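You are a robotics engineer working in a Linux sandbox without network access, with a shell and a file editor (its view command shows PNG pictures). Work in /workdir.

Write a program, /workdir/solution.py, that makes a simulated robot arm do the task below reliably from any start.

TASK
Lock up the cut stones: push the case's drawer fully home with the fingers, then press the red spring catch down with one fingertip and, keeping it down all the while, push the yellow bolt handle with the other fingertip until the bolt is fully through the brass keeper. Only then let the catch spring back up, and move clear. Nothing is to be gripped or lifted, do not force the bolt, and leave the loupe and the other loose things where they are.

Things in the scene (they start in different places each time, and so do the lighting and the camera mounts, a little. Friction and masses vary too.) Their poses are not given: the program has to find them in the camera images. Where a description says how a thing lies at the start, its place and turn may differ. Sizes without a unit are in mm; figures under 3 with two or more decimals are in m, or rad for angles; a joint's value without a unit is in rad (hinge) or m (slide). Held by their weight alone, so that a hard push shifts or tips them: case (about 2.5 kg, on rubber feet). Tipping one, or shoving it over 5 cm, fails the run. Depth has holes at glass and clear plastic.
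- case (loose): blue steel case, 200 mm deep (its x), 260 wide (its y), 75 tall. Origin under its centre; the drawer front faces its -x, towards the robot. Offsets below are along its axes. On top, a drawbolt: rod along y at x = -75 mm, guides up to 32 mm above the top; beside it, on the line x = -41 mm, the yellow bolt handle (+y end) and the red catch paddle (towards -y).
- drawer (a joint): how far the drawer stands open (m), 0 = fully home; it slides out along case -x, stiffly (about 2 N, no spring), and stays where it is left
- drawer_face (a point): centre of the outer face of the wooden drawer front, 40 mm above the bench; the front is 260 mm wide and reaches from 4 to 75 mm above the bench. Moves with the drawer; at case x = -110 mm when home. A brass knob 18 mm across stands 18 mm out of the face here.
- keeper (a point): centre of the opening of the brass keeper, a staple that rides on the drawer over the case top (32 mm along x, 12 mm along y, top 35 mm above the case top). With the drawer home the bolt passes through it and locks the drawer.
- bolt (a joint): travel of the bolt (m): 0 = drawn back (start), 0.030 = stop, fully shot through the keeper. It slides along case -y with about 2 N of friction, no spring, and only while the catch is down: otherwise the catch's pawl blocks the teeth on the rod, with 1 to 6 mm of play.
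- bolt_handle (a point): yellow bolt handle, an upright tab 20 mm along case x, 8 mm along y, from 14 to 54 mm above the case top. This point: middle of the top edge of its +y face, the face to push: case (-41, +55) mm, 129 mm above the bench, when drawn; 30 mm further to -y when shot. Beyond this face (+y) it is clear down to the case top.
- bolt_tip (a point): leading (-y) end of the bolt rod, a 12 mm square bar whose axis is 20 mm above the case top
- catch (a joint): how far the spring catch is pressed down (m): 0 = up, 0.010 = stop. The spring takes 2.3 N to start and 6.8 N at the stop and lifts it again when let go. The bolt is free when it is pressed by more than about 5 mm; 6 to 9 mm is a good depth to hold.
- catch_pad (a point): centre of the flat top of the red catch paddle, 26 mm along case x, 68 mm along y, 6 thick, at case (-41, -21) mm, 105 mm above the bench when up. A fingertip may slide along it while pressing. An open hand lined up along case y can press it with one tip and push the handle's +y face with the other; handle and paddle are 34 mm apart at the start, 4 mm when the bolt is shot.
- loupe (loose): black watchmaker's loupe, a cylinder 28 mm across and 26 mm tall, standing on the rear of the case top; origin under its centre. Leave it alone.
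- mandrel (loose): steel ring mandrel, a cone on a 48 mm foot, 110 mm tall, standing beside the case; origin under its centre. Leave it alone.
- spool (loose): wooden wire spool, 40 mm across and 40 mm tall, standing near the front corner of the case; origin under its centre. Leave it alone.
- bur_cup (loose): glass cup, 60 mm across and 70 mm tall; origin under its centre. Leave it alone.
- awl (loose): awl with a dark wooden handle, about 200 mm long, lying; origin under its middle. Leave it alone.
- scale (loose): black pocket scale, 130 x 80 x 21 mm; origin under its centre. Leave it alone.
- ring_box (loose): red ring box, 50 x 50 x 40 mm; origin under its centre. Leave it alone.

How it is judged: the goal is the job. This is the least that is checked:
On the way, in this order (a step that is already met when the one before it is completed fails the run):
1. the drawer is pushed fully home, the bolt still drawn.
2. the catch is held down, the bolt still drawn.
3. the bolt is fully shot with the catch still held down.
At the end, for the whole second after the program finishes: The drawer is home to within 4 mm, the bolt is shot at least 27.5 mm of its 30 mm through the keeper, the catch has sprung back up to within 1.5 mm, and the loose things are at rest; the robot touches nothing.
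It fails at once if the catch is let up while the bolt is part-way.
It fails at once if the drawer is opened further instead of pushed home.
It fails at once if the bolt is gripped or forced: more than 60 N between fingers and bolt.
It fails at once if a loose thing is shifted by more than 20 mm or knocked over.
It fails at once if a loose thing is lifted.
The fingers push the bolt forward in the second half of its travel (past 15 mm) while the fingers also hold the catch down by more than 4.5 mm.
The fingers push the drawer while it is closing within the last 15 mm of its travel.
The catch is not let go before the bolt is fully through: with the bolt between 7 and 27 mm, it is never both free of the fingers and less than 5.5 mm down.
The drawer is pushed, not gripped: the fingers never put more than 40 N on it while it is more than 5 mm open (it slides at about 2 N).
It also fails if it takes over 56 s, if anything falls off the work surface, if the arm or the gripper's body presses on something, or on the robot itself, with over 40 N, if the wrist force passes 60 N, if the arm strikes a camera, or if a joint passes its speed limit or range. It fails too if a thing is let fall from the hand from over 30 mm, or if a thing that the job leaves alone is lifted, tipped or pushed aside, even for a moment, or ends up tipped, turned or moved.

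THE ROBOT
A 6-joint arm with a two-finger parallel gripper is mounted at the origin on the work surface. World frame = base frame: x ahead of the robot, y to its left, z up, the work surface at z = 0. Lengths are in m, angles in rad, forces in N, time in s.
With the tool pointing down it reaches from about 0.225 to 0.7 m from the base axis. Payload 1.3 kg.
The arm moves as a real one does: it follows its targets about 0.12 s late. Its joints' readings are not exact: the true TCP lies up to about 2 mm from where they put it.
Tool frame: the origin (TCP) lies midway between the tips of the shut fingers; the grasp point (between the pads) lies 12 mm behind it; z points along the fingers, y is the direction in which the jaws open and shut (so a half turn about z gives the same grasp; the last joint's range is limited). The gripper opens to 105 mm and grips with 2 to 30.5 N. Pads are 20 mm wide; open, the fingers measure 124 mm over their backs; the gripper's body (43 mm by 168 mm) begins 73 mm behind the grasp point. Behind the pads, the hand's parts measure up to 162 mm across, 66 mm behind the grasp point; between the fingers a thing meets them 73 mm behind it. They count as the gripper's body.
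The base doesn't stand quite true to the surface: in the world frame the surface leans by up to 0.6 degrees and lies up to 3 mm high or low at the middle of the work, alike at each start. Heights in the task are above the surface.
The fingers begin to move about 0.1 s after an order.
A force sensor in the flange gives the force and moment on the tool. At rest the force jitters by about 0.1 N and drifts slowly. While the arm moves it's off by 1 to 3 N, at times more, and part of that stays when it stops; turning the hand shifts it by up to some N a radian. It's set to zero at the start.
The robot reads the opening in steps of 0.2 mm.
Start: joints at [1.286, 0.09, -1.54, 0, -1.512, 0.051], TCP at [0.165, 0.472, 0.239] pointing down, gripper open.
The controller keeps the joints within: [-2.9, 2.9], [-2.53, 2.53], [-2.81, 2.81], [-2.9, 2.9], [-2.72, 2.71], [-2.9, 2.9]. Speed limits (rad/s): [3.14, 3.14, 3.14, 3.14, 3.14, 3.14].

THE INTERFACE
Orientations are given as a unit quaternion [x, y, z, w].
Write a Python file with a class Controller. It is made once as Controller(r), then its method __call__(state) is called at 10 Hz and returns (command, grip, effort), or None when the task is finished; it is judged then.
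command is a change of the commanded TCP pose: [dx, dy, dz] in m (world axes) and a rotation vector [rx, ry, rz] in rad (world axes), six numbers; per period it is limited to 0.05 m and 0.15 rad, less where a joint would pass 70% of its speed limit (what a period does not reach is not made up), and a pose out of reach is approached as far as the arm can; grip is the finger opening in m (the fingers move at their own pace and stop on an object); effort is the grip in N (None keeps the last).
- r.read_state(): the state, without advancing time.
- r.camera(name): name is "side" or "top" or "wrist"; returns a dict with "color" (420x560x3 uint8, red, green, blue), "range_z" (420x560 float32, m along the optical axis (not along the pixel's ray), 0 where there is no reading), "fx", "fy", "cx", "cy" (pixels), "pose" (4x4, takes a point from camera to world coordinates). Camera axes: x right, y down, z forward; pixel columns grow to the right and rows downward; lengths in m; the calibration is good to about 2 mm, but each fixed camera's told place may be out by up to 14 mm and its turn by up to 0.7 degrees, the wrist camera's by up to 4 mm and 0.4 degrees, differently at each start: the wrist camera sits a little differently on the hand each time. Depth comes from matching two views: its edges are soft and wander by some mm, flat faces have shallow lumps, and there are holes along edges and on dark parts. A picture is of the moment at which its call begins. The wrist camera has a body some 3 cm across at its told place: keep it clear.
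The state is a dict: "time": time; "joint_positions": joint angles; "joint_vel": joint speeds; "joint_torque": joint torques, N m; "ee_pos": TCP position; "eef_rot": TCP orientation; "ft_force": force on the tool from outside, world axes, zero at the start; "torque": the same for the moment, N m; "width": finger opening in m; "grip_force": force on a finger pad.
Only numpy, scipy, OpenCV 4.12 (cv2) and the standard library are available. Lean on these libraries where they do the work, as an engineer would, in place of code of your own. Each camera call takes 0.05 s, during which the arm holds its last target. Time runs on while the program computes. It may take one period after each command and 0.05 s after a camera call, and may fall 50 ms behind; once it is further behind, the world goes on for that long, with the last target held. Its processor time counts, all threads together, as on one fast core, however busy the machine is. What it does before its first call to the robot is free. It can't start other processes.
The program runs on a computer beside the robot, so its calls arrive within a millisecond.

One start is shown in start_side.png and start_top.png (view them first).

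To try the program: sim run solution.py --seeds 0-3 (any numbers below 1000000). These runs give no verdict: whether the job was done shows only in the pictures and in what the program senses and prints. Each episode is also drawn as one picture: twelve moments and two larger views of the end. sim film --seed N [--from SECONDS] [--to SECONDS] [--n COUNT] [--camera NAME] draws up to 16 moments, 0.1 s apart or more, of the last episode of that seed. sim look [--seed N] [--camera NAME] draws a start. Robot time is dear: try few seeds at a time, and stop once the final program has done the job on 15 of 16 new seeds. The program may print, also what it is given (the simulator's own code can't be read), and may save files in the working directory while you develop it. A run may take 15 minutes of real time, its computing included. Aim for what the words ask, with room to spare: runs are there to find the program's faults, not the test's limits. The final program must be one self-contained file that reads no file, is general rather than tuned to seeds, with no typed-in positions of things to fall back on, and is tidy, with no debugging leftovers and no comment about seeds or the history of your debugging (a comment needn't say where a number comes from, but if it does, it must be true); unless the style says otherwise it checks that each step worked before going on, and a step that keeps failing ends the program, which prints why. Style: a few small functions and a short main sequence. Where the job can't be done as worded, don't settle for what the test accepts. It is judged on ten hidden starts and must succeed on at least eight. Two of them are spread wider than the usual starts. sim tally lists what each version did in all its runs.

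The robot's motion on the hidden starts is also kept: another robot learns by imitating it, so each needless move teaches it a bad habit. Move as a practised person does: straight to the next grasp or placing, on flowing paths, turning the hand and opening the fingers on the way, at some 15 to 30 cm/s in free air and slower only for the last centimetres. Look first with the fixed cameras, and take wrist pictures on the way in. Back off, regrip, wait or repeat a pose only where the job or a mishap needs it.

View /workdir/start_side.png

View /workdir/start_top.png

```bash
cd /workdir; ls -la; sim --help; sim run --help; sim look --help; sim film --help; nproc; python3 -V
```

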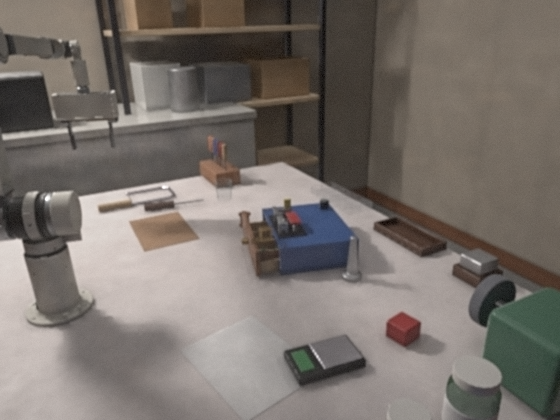

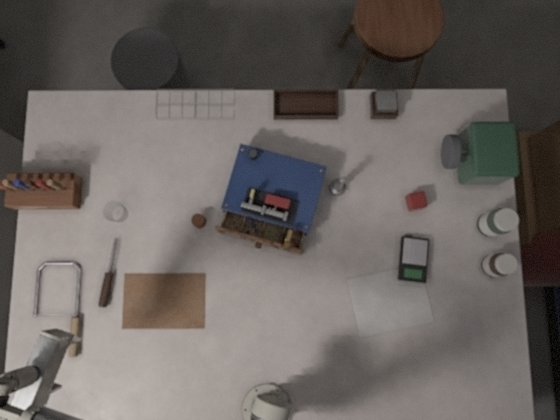

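```text
total 592
drwxr-xr-x  3 agent agent   4096 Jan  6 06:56 .
drwxr-xr-x 23 root  root    4096 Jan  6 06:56 ..
drwxr-xr-x  2 agent agent   4096 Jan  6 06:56 pics
-rw-r--r--  1 agent agent 304827 Jan  1  1970 start_side.png
-rw-r--r--  1 agent agent 283393 Jan  1  1970 start_top.png
usage: sim [-h] {run,look,film,tally} ...

positional arguments:
  {run,look,film,tally}

options:
  -h, --help            show this help message and exit
usage: sim run [-h] [--seeds SEEDS] [--film] program

positional arguments:
  program

options:
  -h, --help     show this help message and exit
  --seeds SEEDS
  --film
usage: sim look [-h] [--seed SEED] [--camera CAMERA]

options:
  -h, --help       show this help message and exit
  --seed SEED
  --camera CAMERA
usage: sim film [-h] [--seed SEED] [--from START] [--to STOP] [--n N]
                [--camera CAMERA]

options:
  -h, --help       show this help message and exit
  --seed SEED
  --from START
  --to STOP
  --n N
  --camera CAMERA
4
Python 3.13.15
```

```bash
cd /workdir; mkdir -p data; cat > cap.py <<'E'
import numpy as np, pickle, os, time
class Controller:
    def __init__(s,r):
        s.r=r
    def __call__(s,st):
        d={n:s.r.camera(n) for n in('top','side','wrist')}
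        d['st']=st
        k=len(os.listdir('data'))
        pickle.dump(d,open(f'data/s{k}.pkl','wb'))
        print(k,st)
        for n in ('top','side','wrist'): print(n,d[n]['fx'],d[n]['cx'],np.round(d[n]['pose'],3))
        return None
E
sim run cap.py --seeds 0-5; ls data pics; sim tally
```

```text
seed 0: ran (1.45 s)
  peaks (forces smoothed over 0.04 s; joint_speed as a share of its limit): {'wrist_N': 0.01, 'joint_speed': 0.0}
  printed:
    0 {'time': 0.0, 'joint_positions': array([ 1.28549390e+00,  9.09463848e-02, -1.53980399e+00,  1.19607542e-04,
           -1.51149731e+00,  5.04821708e-02]), 'joint_vel': array([ 1.51262004e-03, -1.16689689e-03, -2.71207334e-03, -1.41861804e-03,
           -3.82410450e-03,  4.54636999e-05]), 'joint_torque': array([-2.26795466e-03, -9.28945526e+00,  1.01611116e+01, -3.37072308e-01,
           -1.00513634e-02,  1.63575795e-03]), 'ee_pos': array([0.16471639, 0.47206626, 0.23817465]), 'eef_rot': array([ 8.15327123e-01,  5.79000493e-01, -2.94099892e-04,  1.55999248e-04]), 'ft_force': array([0., 0., 0.]), 'torque': array([-5.50390926e-05, -7.74417616e-04,  4.68453270e-04]), 'grip_force': 0.0, 'width': 0.10509399999999999}
    top 480.260184084761 270.8932495069845 [[-0.013 -0.983  0.185  0.325]
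     [-1.     0.014  0.003 -0.027]
     [-0.005 -0.185 -0.983  1.425]
     [ 0.     0.     0.     1.   ]]
    side 448.02450972638195 279.4543477859889 [[ 0.883 -0.173  0.437  0.053]
     [-0.47  -0.325  0.821 -0.995]
     [-0.    -0.93  -0.369  0.533]
     [ 0.     0.     0.     1.   ]]
    wrist 332.778629354915 287.3524428027244 [[ 0.944 -0.315 -0.099  0.204]
     [-0.33  -0.901 -0.281  0.542]
     [-0.001  0.297 -0.955  0.383]
     [ 0.     0.     0.     1.   ]]
seed 1: ran (1.45 s)
  peaks (forces smoothed over 0.04 s; joint_speed as a share of its limit): {'wrist_N': 0.01, 'joint_speed': 0.0}
  printed:
    2 {'time': 0.0, 'joint_positions': array([ 1.28550214e+00,  9.09539360e-02, -1.53981548e+00,  1.11405912e-04,
           -1.51149499e+00,  5.05039650e-02]), 'joint_vel': array([-0.00078374,  0.00045187, -0.0022223 , -0.00017477,  0.00256594,
            0.00294294]), 'joint_torque': array([-1.39248217e-03, -9.29474923e+00,  1.01631098e+01, -3.36472759e-01,
           -5.59015042e-03,  3.78042612e-03]), 'ee_pos': array([0.16471395, 0.47206427, 0.23816577]), 'eef_rot': array([ 8.15330904e-01,  5.78995165e-01, -2.98122851e-04,  1.64393993e-04]), 'ft_force': array([0., 0., 0.]), 'torque': array([0.00897594, 0.00598362, 0.00338223]), 'grip_force': 0.0, 'width': 0.10509399999999999}
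    top 480.260184084761 270.8932495069845 [[-0.02  -0.981  0.193  0.298]
     [-1.     0.022  0.012 -0.014]
     [-0.017 -0.192 -0.981  1.44 ]
     [ 0.     0.     0.     1.   ]]
    side 448.02450972638195 279.4543477859889 [[ 0.875 -0.21   0.437  0.053]
     [-0.484 -0.322  0.814 -0.982]
     [-0.03  -0.923 -0.384  0.548]
     [ 0.     0.     0.     1.   ]]
    wrist 332.778629354915 287.3524428027244 [[ 0.944 -0.315 -0.099  0.204]
     [-0.33  -0.901 -0.281  0.542]
     [-0.001  0.297 -0.955  0.383]
     [ 0.     0.     0.     1.   ]]
seed 2: ran (1.45 s)
  peaks (forces smoothed over 0.04 s; joint_speed as a share of its limit): {'wrist_N': 0.01, 'joint_speed': 0.0}
  printed:
    1 {'time': 0.0, 'joint_positions': array([ 1.28551323e+00,  9.09542180e-02, -1.53981018e+00,  1.18839176e-04,
           -1.51150395e+00,  5.05105753e-02]), 'joint_vel': array([-0.00119784, -0.00162142,  0.00272508,  0.00116156,  0.0009569 ,
           -0.00239628]), 'joint_torque': array([-2.25345155e-03, -9.29830790e+00,  1.01609538e+01, -3.37152790e-01,
           -9.68503798e-03, -2.88721084e-03]), 'ee_pos': array([0.16470643, 0.47206583, 0.23816786]), 'eef_rot': array([ 8.15329735e-01,  5.78996810e-01, -3.01968859e-04,  1.62706521e-04]), 'ft_force': array([0., 0., 0.]), 'torque': array([-0.00013779,  0.00130401,  0.00098334]), 'grip_force': 0.0, 'width': 0.10509399999999999}
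    top 480.260184084761 270.8932495069845 [[ 1.300e-02 -9.810e-01  1.930e-01  3.160e-01]
     [-1.000e+00 -1.600e-02 -1.300e-02 -1.000e-03]
     [ 1.600e-02 -1.930e-01 -9.810e-01  1.454e+00]
     [ 0.000e+00  0.000e+00  0.000e+00  1.000e+00]]
    side 448.02450972638195 279.4543477859889 [[ 0.874 -0.181  0.451  0.052]
     [-0.486 -0.348  0.802 -0.973]
     [ 0.011 -0.92  -0.392  0.572]
     [ 0.     0.     0.     1.   ]]
    wrist 332.778629354915 287.3524428027244 [[ 0.944 -0.315 -0.099  0.204]
     [-0.33  -0.901 -0.281  0.542]
     [-0.001  0.297 -0.955  0.383]
     [ 0.     0.     0.     1.   ]]
seed 3: ran (1.45 s)
  peaks (forces smoothed over 0.04 s; joint_speed as a share of its limit): {'wrist_N': 0.01, 'joint_speed': 0.0}
  printed:
    3 {'time': 0.0, 'joint_positions': array([ 1.28550523e+00,  9.09527354e-02, -1.53981841e+00,  1.17902802e-04,
           -1.51148390e+00,  5.04996234e-02]), 'joint_vel': array([-0.00174471,  0.00152566,  0.00097679,  0.00182258, -0.00171124,
           -0.00161646]), 'joint_torque': array([-5.63241912e-03, -9.30428682e+00,  1.01600443e+01, -3.32623495e-01,
           -7.77994599e-03, -5.58060204e-04]), 'ee_pos': array([0.16471134, 0.47206742, 0.23816477]), 'eef_rot': array([ 8.15328864e-01,  5.78998041e-01, -2.96457474e-04,  1.58949289e-04]), 'ft_force': array([0., 0., 0.]), 'torque': array([-0.00706626,  0.00110677,  0.00538679]), 'grip_force': 0.0, 'width': 0.10509399999999999}
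    top 480.260184084761 270.8932495069845 [[ 0.023 -0.986  0.163  0.328]
     [-1.    -0.022  0.01  -0.017]
     [-0.006 -0.163 -0.987  1.454]
     [ 0.     0.     0.     1.   ]]
    side 448.02450972638195 279.4543477859889 [[ 0.874 -0.169  0.456  0.033]
     [-0.486 -0.331  0.809 -0.964]
     [ 0.014 -0.928 -0.371  0.538]
     [ 0.     0.     0.     1.   ]]
    wrist 332.778629354915 287.3524428027244 [[ 0.944 -0.315 -0.099  0.204]
     [-0.33  -0.901 -0.281  0.542]
     [-0.001  0.297 -0.955  0.383]
     [ 0.     0.     0.     1.   ]]
seed 4: ran (1.45 s)
  peaks (forces smoothed over 0.04 s; joint_speed as a share of its limit): {'wrist_N': 0.01, 'joint_speed': 0.0}
  printed:
    5 {'time': 0.0, 'joint_positions': array([ 1.28550408e+00,  9.09542829e-02, -1.53981251e+00,  1.24509625e-04,
           -1.51149327e+00,  5.04990617e-02]), 'joint_vel': array([-0.00051086,  0.00065284, -0.00033115, -0.00151883, -0.00258791,
            0.00083537]), 'joint_torque': array([-2.95751734e-03, -9.30144030e+00,  1.01600262e+01, -3.35551805e-01,
           -1.32955198e-02, -2.18833255e-03]), 'ee_pos': array([0.16470985, 0.47206698, 0.23816653]), 'eef_rot': array([ 8.15329149e-01,  5.78997637e-01, -3.00468856e-04,  1.57913543e-04]), 'ft_force': array([0., 0., 0.]), 'torque': array([ 0.0012535 , -0.00234446,  0.01097093]), 'grip_force': 0.0, 'width': 0.10509399999999999}
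    top 480.260184084761 270.8932495069845 [[ 0.007 -0.981  0.193  0.301]
     [-1.    -0.003  0.019 -0.028]
     [-0.018 -0.193 -0.981  1.44 ]
     [ 0.     0.     0.     1.   ]]
    side 448.02450972638195 279.4543477859889 [[ 0.899 -0.174  0.401  0.068]
     [-0.437 -0.343  0.831 -1.012]
     [-0.007 -0.923 -0.385  0.563]
     [ 0.     0.     0.     1.   ]]
    wrist 332.778629354915 287.3524428027244 [[ 0.944 -0.315 -0.099  0.204]
     [-0.33  -0.901 -0.281  0.542]
     [-0.001  0.297 -0.955  0.383]
     [ 0.     0.     0.     1.   ]]
seed 5: ran (1.45 s)
  peaks (forces smoothed over 0.04 s; joint_speed as a share of its limit): {'wrist_N': 0.01, 'joint_speed': 0.0}
  printed:
    4 {'time': 0.0, 'joint_positions': array([ 1.28550586e+00,  9.09455461e-02, -1.53981465e+00,  1.05337545e-04,
           -1.51149170e+00,  5.04887085e-02]), 'joint_vel': array([ 7.54403383e-04,  3.37111091e-03, -1.00555882e-03, -3.00042148e-03,
           -3.17812926e-05, -6.74786357e-06]), 'joint_torque': array([-2.55818416e-03, -9.30883957e+00,  1.01559826e+01, -3.33691044e-01,
           -1.43790725e-02,  1.90044068e-03]), 'ee_pos': array([0.16471415, 0.47206544, 0.23817056]), 'eef_rot': array([ 8.15325308e-01,  5.79003049e-01, -2.91339464e-04,  1.62897441e-04]), 'ft_force': array([0., 0., 0.]), 'torque': array([-0.01055832, -0.00371348, -0.00090077]), 'grip_force': 0.0, 'width': 0.10509399999999999}
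    top 480.260184084761 270.8932495069845 [[-0.021 -0.983  0.184  0.312]
     [-1.     0.02  -0.011 -0.004]
     [ 0.008 -0.184 -0.983  1.43 ]
     [ 0.     0.     0.     1.   ]]
    side 448.02450972638195 279.4543477859889 [[ 0.874 -0.198  0.444  0.032]
     [-0.485 -0.302  0.82  -0.986]
     [-0.028 -0.932 -0.36   0.558]
     [ 0.     0.     0.     1.   ]]
    wrist 332.778629354915 287.3524428027244 [[ 0.944 -0.315 -0.099  0.204]
     [-0.33  -0.901 -0.281  0.542]
     [-0.001  0.297 -0.955  0.383]
     [ 0.     0.     0.     1.   ]]
6 run
data:
s0.pkl
s1.pkl
s2.pkl
s3.pkl
s4.pkl
s5.pkl

pics:
version 1, cap.py: 6 runs, on seeds 0-5; peak wrist force 0 N, highest fall 0 mm, largest shift of a thing to be left alone 0 mm
The program as it stands hasn't run.
```

```bash
cd /workdir; cat > v.py <<'E'
import pickle,numpy as np,cv2
rows=[]
T=[];S=[];D=[]
for k in range(6):
    d=pickle.load(open(f'data/s{k}.pkl','rb'))
    T.append(cv2.resize(d['top']['color'][100:300,170:370],None,fx=3,fy=3,interpolation=cv2.INTER_CUBIC))
    S.append(cv2.resize(d['side']['color'][150:350,200:400],None,fx=3,fy=3,interpolation=cv2.INTER_CUBIC))
    c=d['top'];z=c['range_z'];v,u=np.mgrid[:420,:560]
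    P=np.stack([(u-c['cx'])/c['fx']*z,(v-c['cy'])/c['fy']*z,z],-1)@c['pose'][:3,:3].T+c['pose'][:3,3]
    h=cv2.applyColorMap(np.clip((P[...,2]+.02)/.16*255,0,255).astype(np.uint8),cv2.COLORMAP_TURBO)[...,::-1].copy();h[z==0]=0
    D.append(cv2.resize(h[100:300,170:370],None,fx=3,fy=3,interpolation=cv2.INTER_NEAREST))
for n,L in(('T',T),('S',S),('D',D)):
    cv2.imwrite(f'pics/{n}.png',np.vstack([np.hstack(L[:3]),np.hstack(L[3:])])[...,::-1])
cv2.imwrite('pics/W.png',d['wrist']['color'][...,::-1])
from scipy.spatial.transform import Rotation as R
st=d['st'];Rm=R.from_quat(st['eef_rot']).as_matrix();print(Rm)
E=np.eye(4);E[:3,:3]=Rm;E[:3,3]=st['ee_pos'];print(np.linalg.inv(E)@d['wrist']['pose'],d['wrist']['cy'])
E
python3 v.py
```

View /workdir/pics/T.png

View /workdir/pics/S.png

View /workdir/pics/D.png

View /workdir/pics/W.png

```text
[[ 3.29523292e-01  9.44147396e-01 -3.07098897e-04]
 [ 9.44147206e-01 -3.29523423e-01 -6.05444544e-04]
 [-6.72825169e-04 -9.04384865e-05 -9.99999770e-01]]
[[-3.49829725e-04 -9.54940925e-01 -2.96795733e-01  7.87378538e-02]
 [ 9.99999597e-01 -8.88150215e-05 -8.92925525e-04  1.45876731e-02]
 [ 8.26331207e-04 -2.96795925e-01  9.54940572e-01 -1.44931834e-01]
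 [ 0.00000000e+00  0.00000000e+00  0.00000000e+00  1.00000000e+00]] 209.029159162016
```

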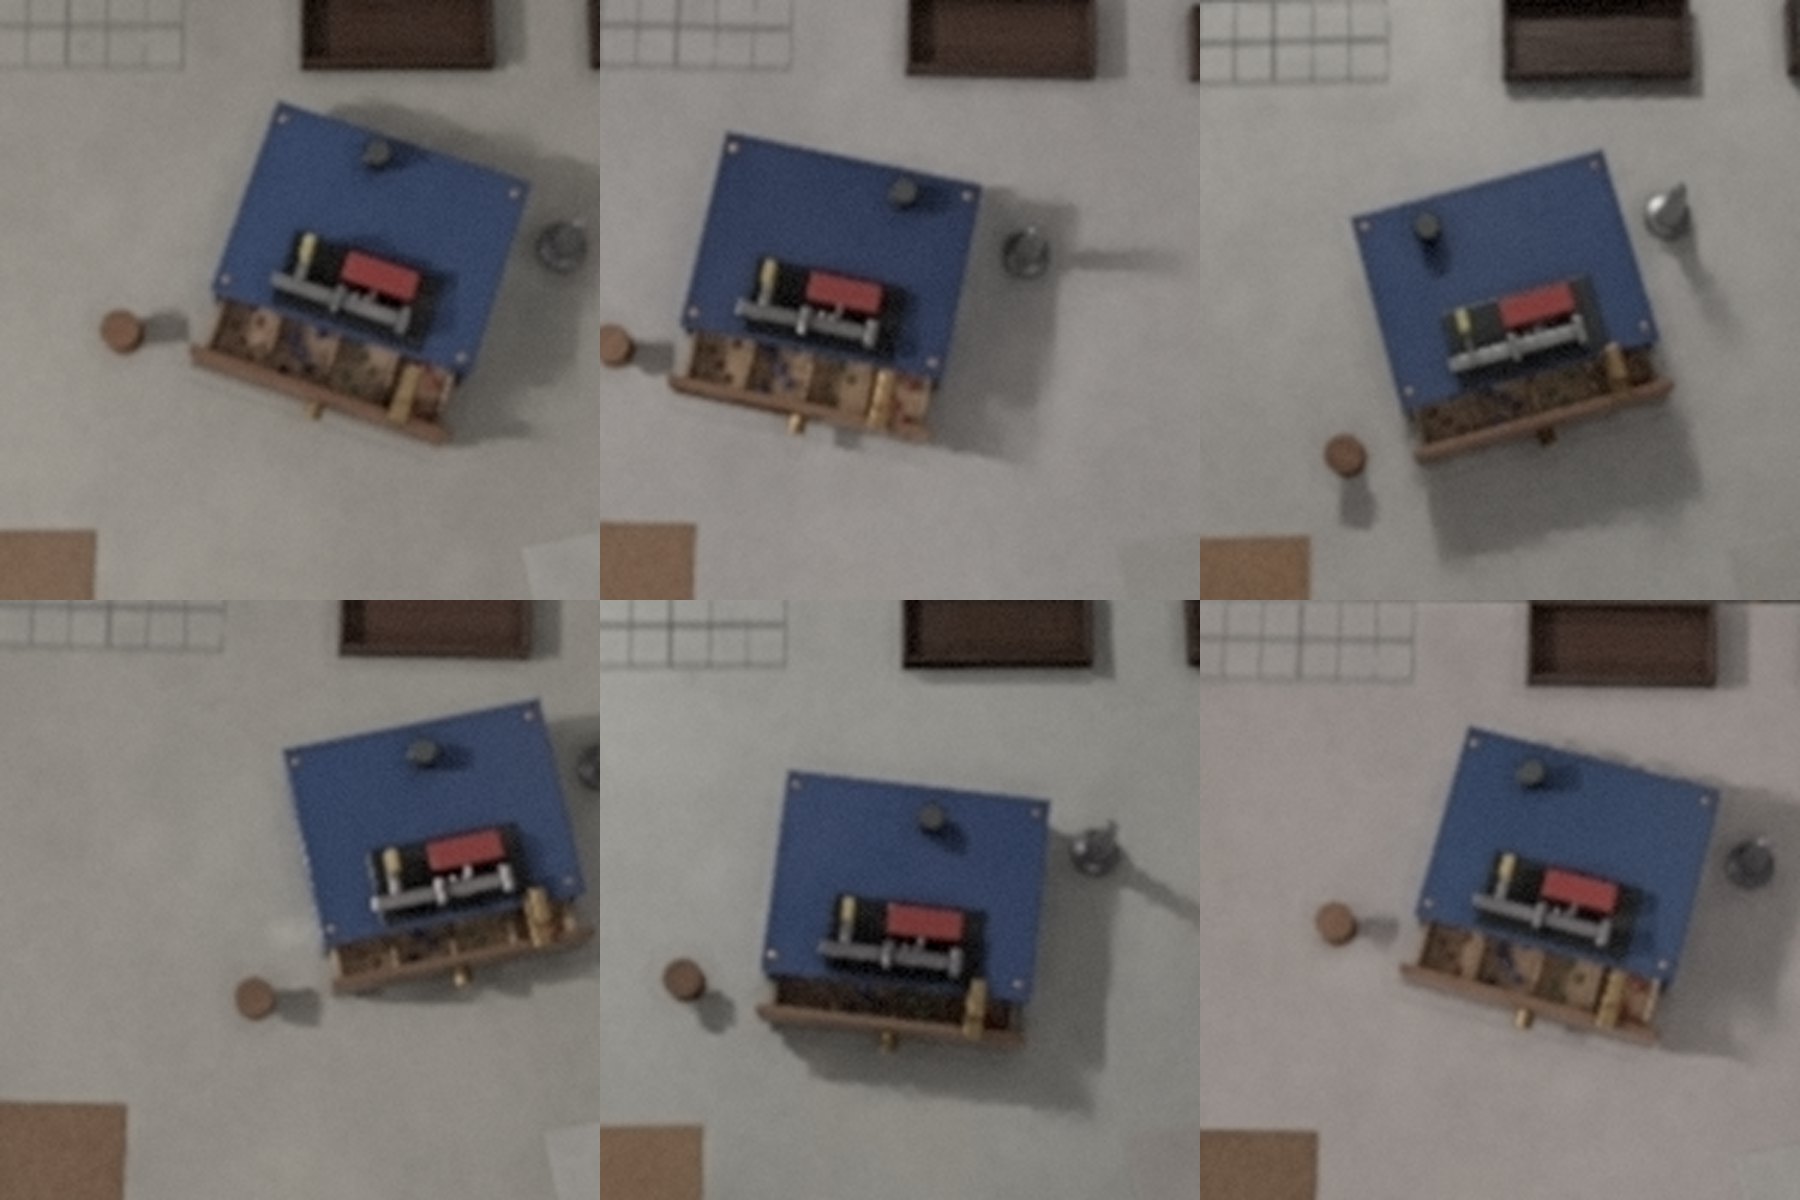

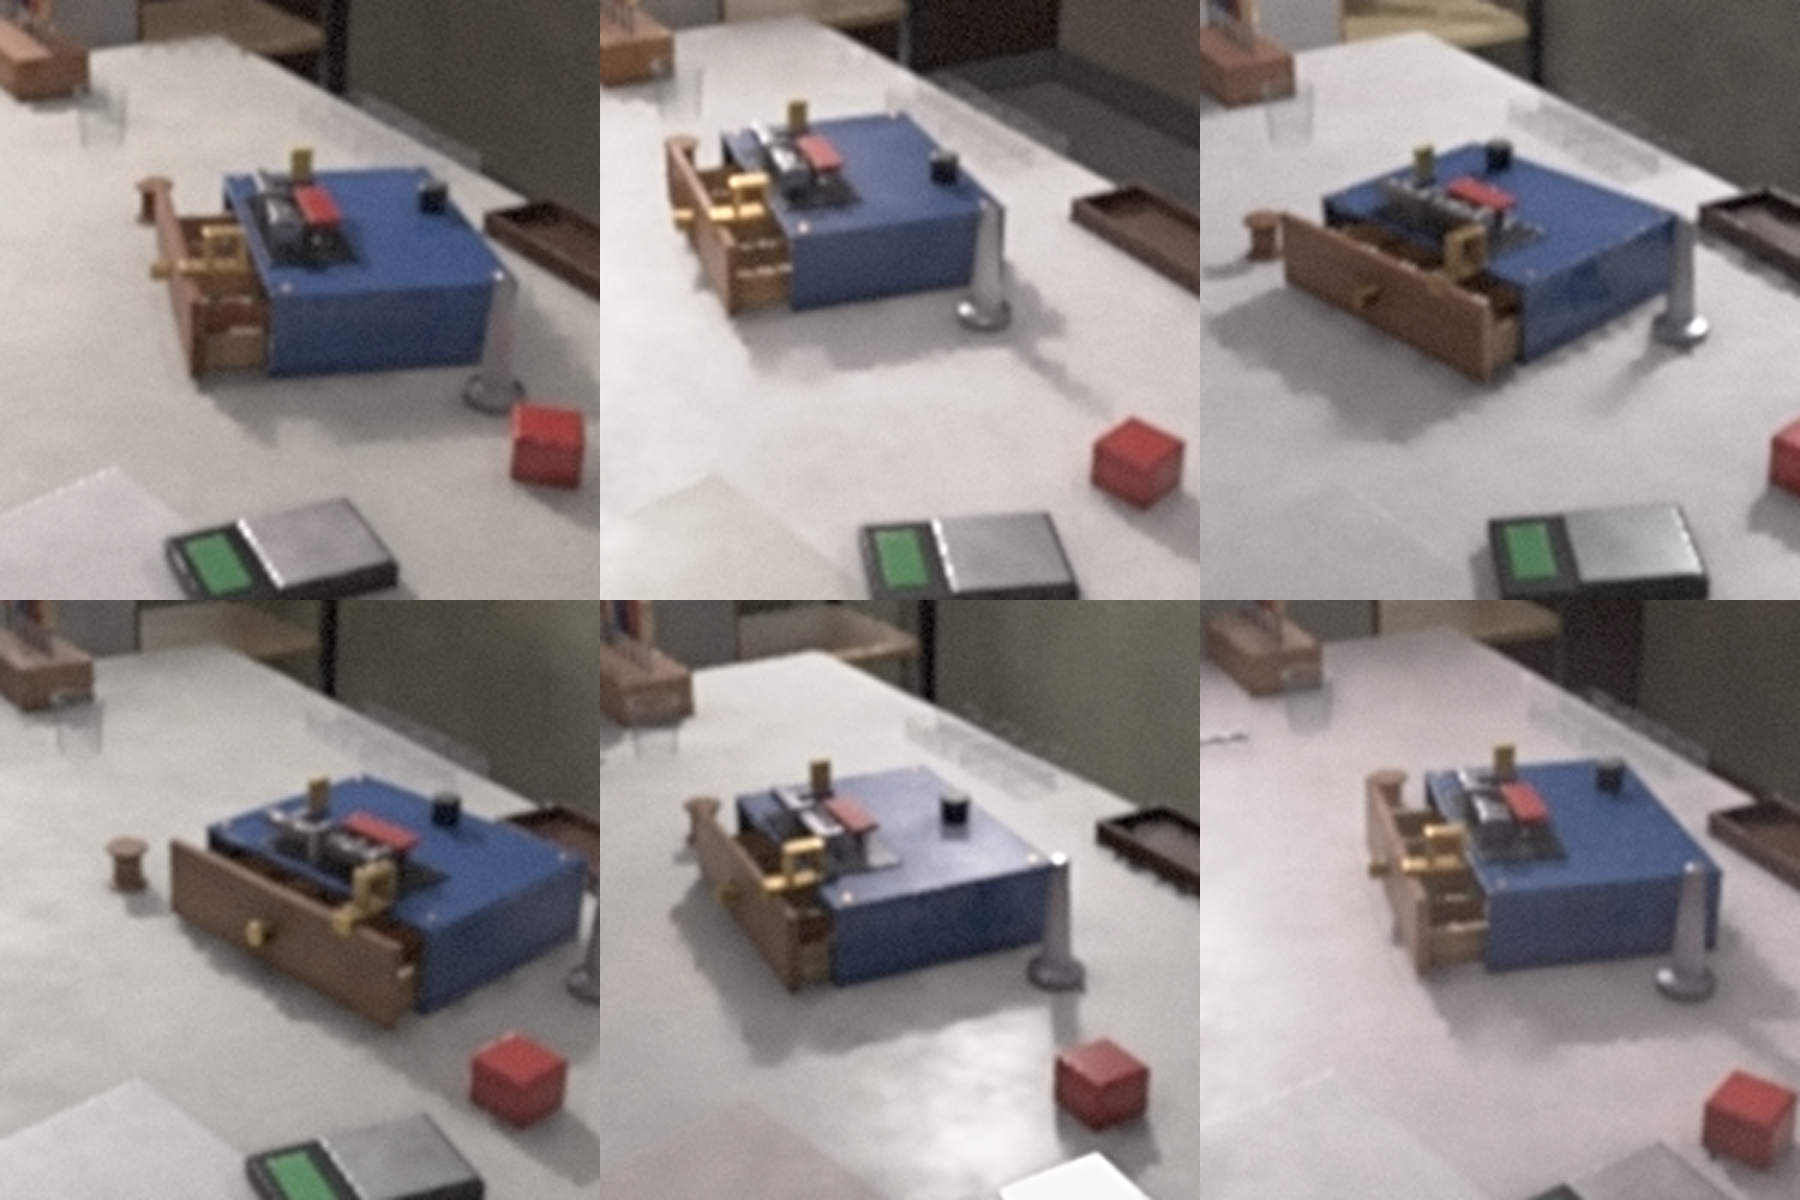

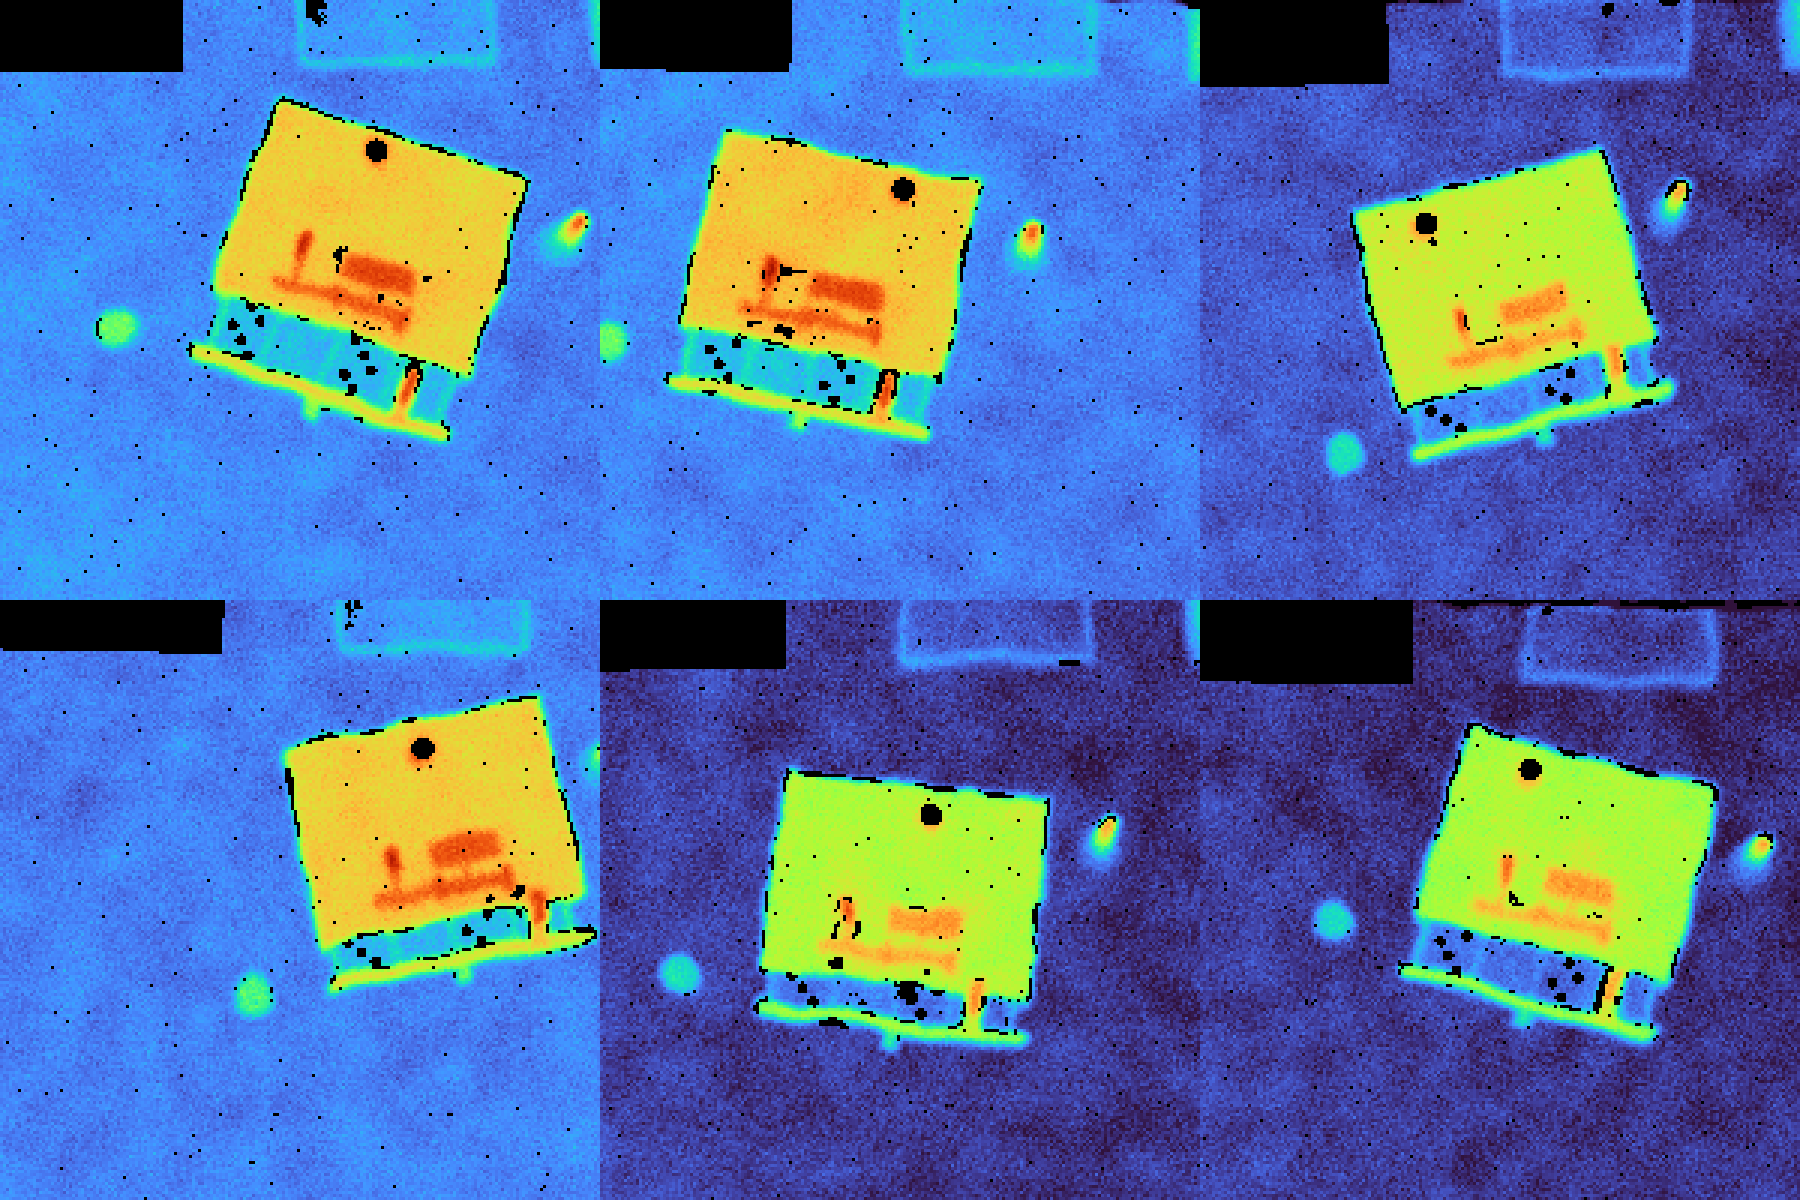

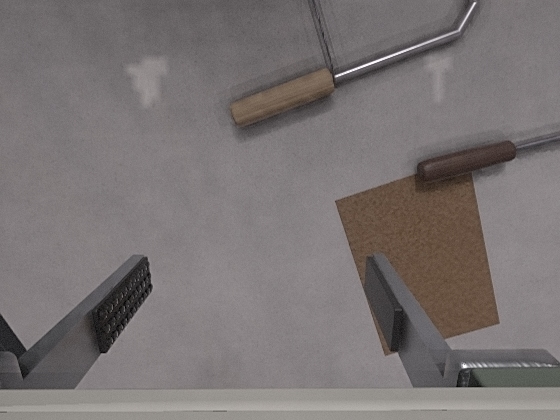

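```bash
cd /workdir; cat > p1.py <<'E'
import pickle,numpy as np,cv2,time
def cloud(c):
    z=c['range_z'];v,u=np.mgrid[:420,:560]
    P=np.stack([(u-c['cx'])/c['fx']*z,(v-c['cy'])/c['fy']*z,z],-1)@c['pose'][:3,:3].T+c['pose'][:3,3]
    P[z==0]=np.nan
    return P
def top(c):
    P=cloud(c);hsv=cv2.cvtColor(cv2.GaussianBlur(c['color'],(3,3),0),cv2.COLOR_RGB2HSV)
    m=cv2.inRange(hsv,(100,60,25),(125,255,255))
    n,l,s,_=cv2.connectedComponentsWithStats(m);k=1+s[1:,4].argmax()
    Q=P[l==k];zt=np.nanmedian(Q[:,2]);Q=Q[abs(Q[:,2]-zt)<.012]
    ctr,sz,a=cv2.minAreaRect((Q[:,:2]*1000).astype(np.float32))
    a=np.radians(a+(90 if sz[0]>sz[1] else 0));a=(a+np.pi/2)%np.pi-np.pi/2
    R=np.array([[np.cos(a),-np.sin(a),0],[np.sin(a),np.cos(a),0],[0,0,1]])
    o=np.array([ctr[0]/1e3,ctr[1]/1e3,zt-.075])
    L=(P-o)@R
    f=L[(L[...,0]<-.105)&(L[...,0]>-.25)&(abs(L[...,1])<.06)&(L[...,2]>.058)&(L[...,2]<.09)]
    return o,a,np.median(f[:,0]),sz,np.median(hsv[l==k],0)
if __name__=='__main__':
  for k in range(6):
    d=pickle.load(open(f'data/s{k}.pkl','rb'));print(top(d['top']))
E
python3 p1.py
cat > ex.py <<'E'
import numpy as np, pickle, os, time, cv2
from scipy.spatial.transform import Rotation as Rot
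E
sed -n '2,/return o,a/p' p1.py >> ex.py
cat >> ex.py <<'E'
class Controller:
    def __init__(s,r):
        s.r=r; s.g=s.main(); s.log=[]; s.pics=[]; s.w=.105
    def __call__(s,st):
        s.st=st
        c=next(s.g,None)
        s.log.append((st,s.p.copy()))
        if c is None:
            pickle.dump((s.log,s.pics,s.est),open(f'data/e{int(s.est[0][0]*1e4)}.pkl','wb'));return None
        return c,s.w,10
    def step(s,p,yaw):
        c=np.r_[p-s.p,0,0,yaw-s.yaw];s.p=p.copy();s.yaw=yaw;return c
    def go(s,p,yaw,T):
        p0,y0=s.p.copy(),s.yaw;n=int(T*10)
        for i in range(1,n+1):
            u=i/n;u=u*u*(3-2*u);yield s.step(p0+(p-p0)*u,y0+(yaw-y0)*u)
    def pic(s): s.pics.append((s.r.camera('wrist'),s.st))
    def main(s):
        s.p=s.st['ee_pos'].copy();R=Rot.from_quat(s.st['eef_rot']).as_matrix();s.yaw=np.arctan2(R[1,0],R[0,0])
        o,a,fx,*_=s.est=top(s.r.camera('top'));o=o*[1,1,0]
        R=Rot.from_euler('z',a).as_matrix();W=lambda x,y,z:o+R@[x,y,z]
        s.w=.065
        for i,c in enumerate(s.go(W(fx-.05,0,.17),a,2.2)):
            yield c
            if i in(15,18,21): s.pic()
        for i,c in enumerate(s.go(W(fx-.05,0,.052),a,1)):
            yield c
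            if i in(4,): s.pic()
        for i in range(4): yield s.step(s.p,a)
        f0=s.st['ft_force'];s.pic()
        for i in range(80):
            x=(s.p-o)@R[:,0]
            yield s.step(s.p+R[:,0]*(.005 if x<-.15 else .0012),a)
            if -(s.st['ft_force']-f0)@R[:,0]>8:break
        for i in range(4): yield s.step(s.p,a)
        s.pic();x=(s.p-o)@R[:,0]
        yield from s.go(W(x-.01,0,.06),a,.4)
        for i,c in enumerate(s.go(W(x-.01,0,.15),a,.8)):
            yield c
            if i in(4,7): s.pic()
        for i,c in enumerate(s.go(W(x+.079,.03,.15),a,.8)):
            yield c
            if i in(3,7): s.pic()
        for i in range(4): yield s.step(s.p,a)
        s.pic()
E
sim run ex.py --seeds 0-2; ls data pics
```

```text
(array([ 0.6645636 , -0.09012518,  0.00628889]), np.float64(-0.3437995825012887), np.float64(-0.16296797735710378), (256.79833984375, 198.16256713867188), array([111., 107.,  94.]))
(array([0.65487744, 0.05112527, 0.00825311]), np.float64(-0.18565588380825737), np.float64(-0.15494379359141225), (254.381591796875, 193.803466796875), array([111., 103.,  84.]))
(array([ 0.6145011 ,  0.00374393, -0.00678108]), np.float64(0.2419622664979626), np.float64(-0.1467186272382495), (192.5000457763672, 253.6029815673828), array([110.,  98.,  92.]))
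(array([ 0.66101111, -0.12810651,  0.00593305]), np.float64(0.21859833760994052), np.float64(-0.1383398773989555), (193.49264526367188, 258.0941162109375), array([111., 104.,  94.]))
(array([ 0.60562372, -0.02420142, -0.01120958]), np.float64(-0.12918341973507275), np.float64(-0.1377754424771598), (257.5905456542969, 196.947265625), array([111., 108.,  91.]))
(array([ 0.6445155 , -0.06435054, -0.01288705]), np.float64(-0.25139082215273767), np.float64(-0.15642211035698642), (256.6522521972656, 194.94082641601562), array([110., 101.,  94.]))
seed 0: ran (11.4 s)
  peaks (forces smoothed over 0.04 s; joint_speed as a share of its limit): {'wrist_N': 12.11, 'joint_speed': 0.32}
seed 1: ran (11.9 s)
  peaks (forces smoothed over 0.04 s; joint_speed as a share of its limit): {'wrist_N': 15.79, 'joint_speed': 0.34}
seed 2: ran (10.9 s)
  peaks (forces smoothed over 0.04 s; joint_speed as a share of its limit): {'wrist_N': 12.42, 'joint_speed': 0.25}
seed 0 drawn, picture: /workdir/pics/film_9_0.png
seed 1 drawn, picture: /workdir/pics/film_9_1.png
seed 2 drawn, picture: /workdir/pics/film_9_2.png
3 run
data:
e6145.pkl
e6548.pkl
e6645.pkl
s0.pkl
s1.pkl
s2.pkl
s3.pkl
s4.pkl
s5.pkl

pics:
D.png
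S.png
T.png
W.png
film_9_0.png
film_9_1.png
film_9_2.png
```

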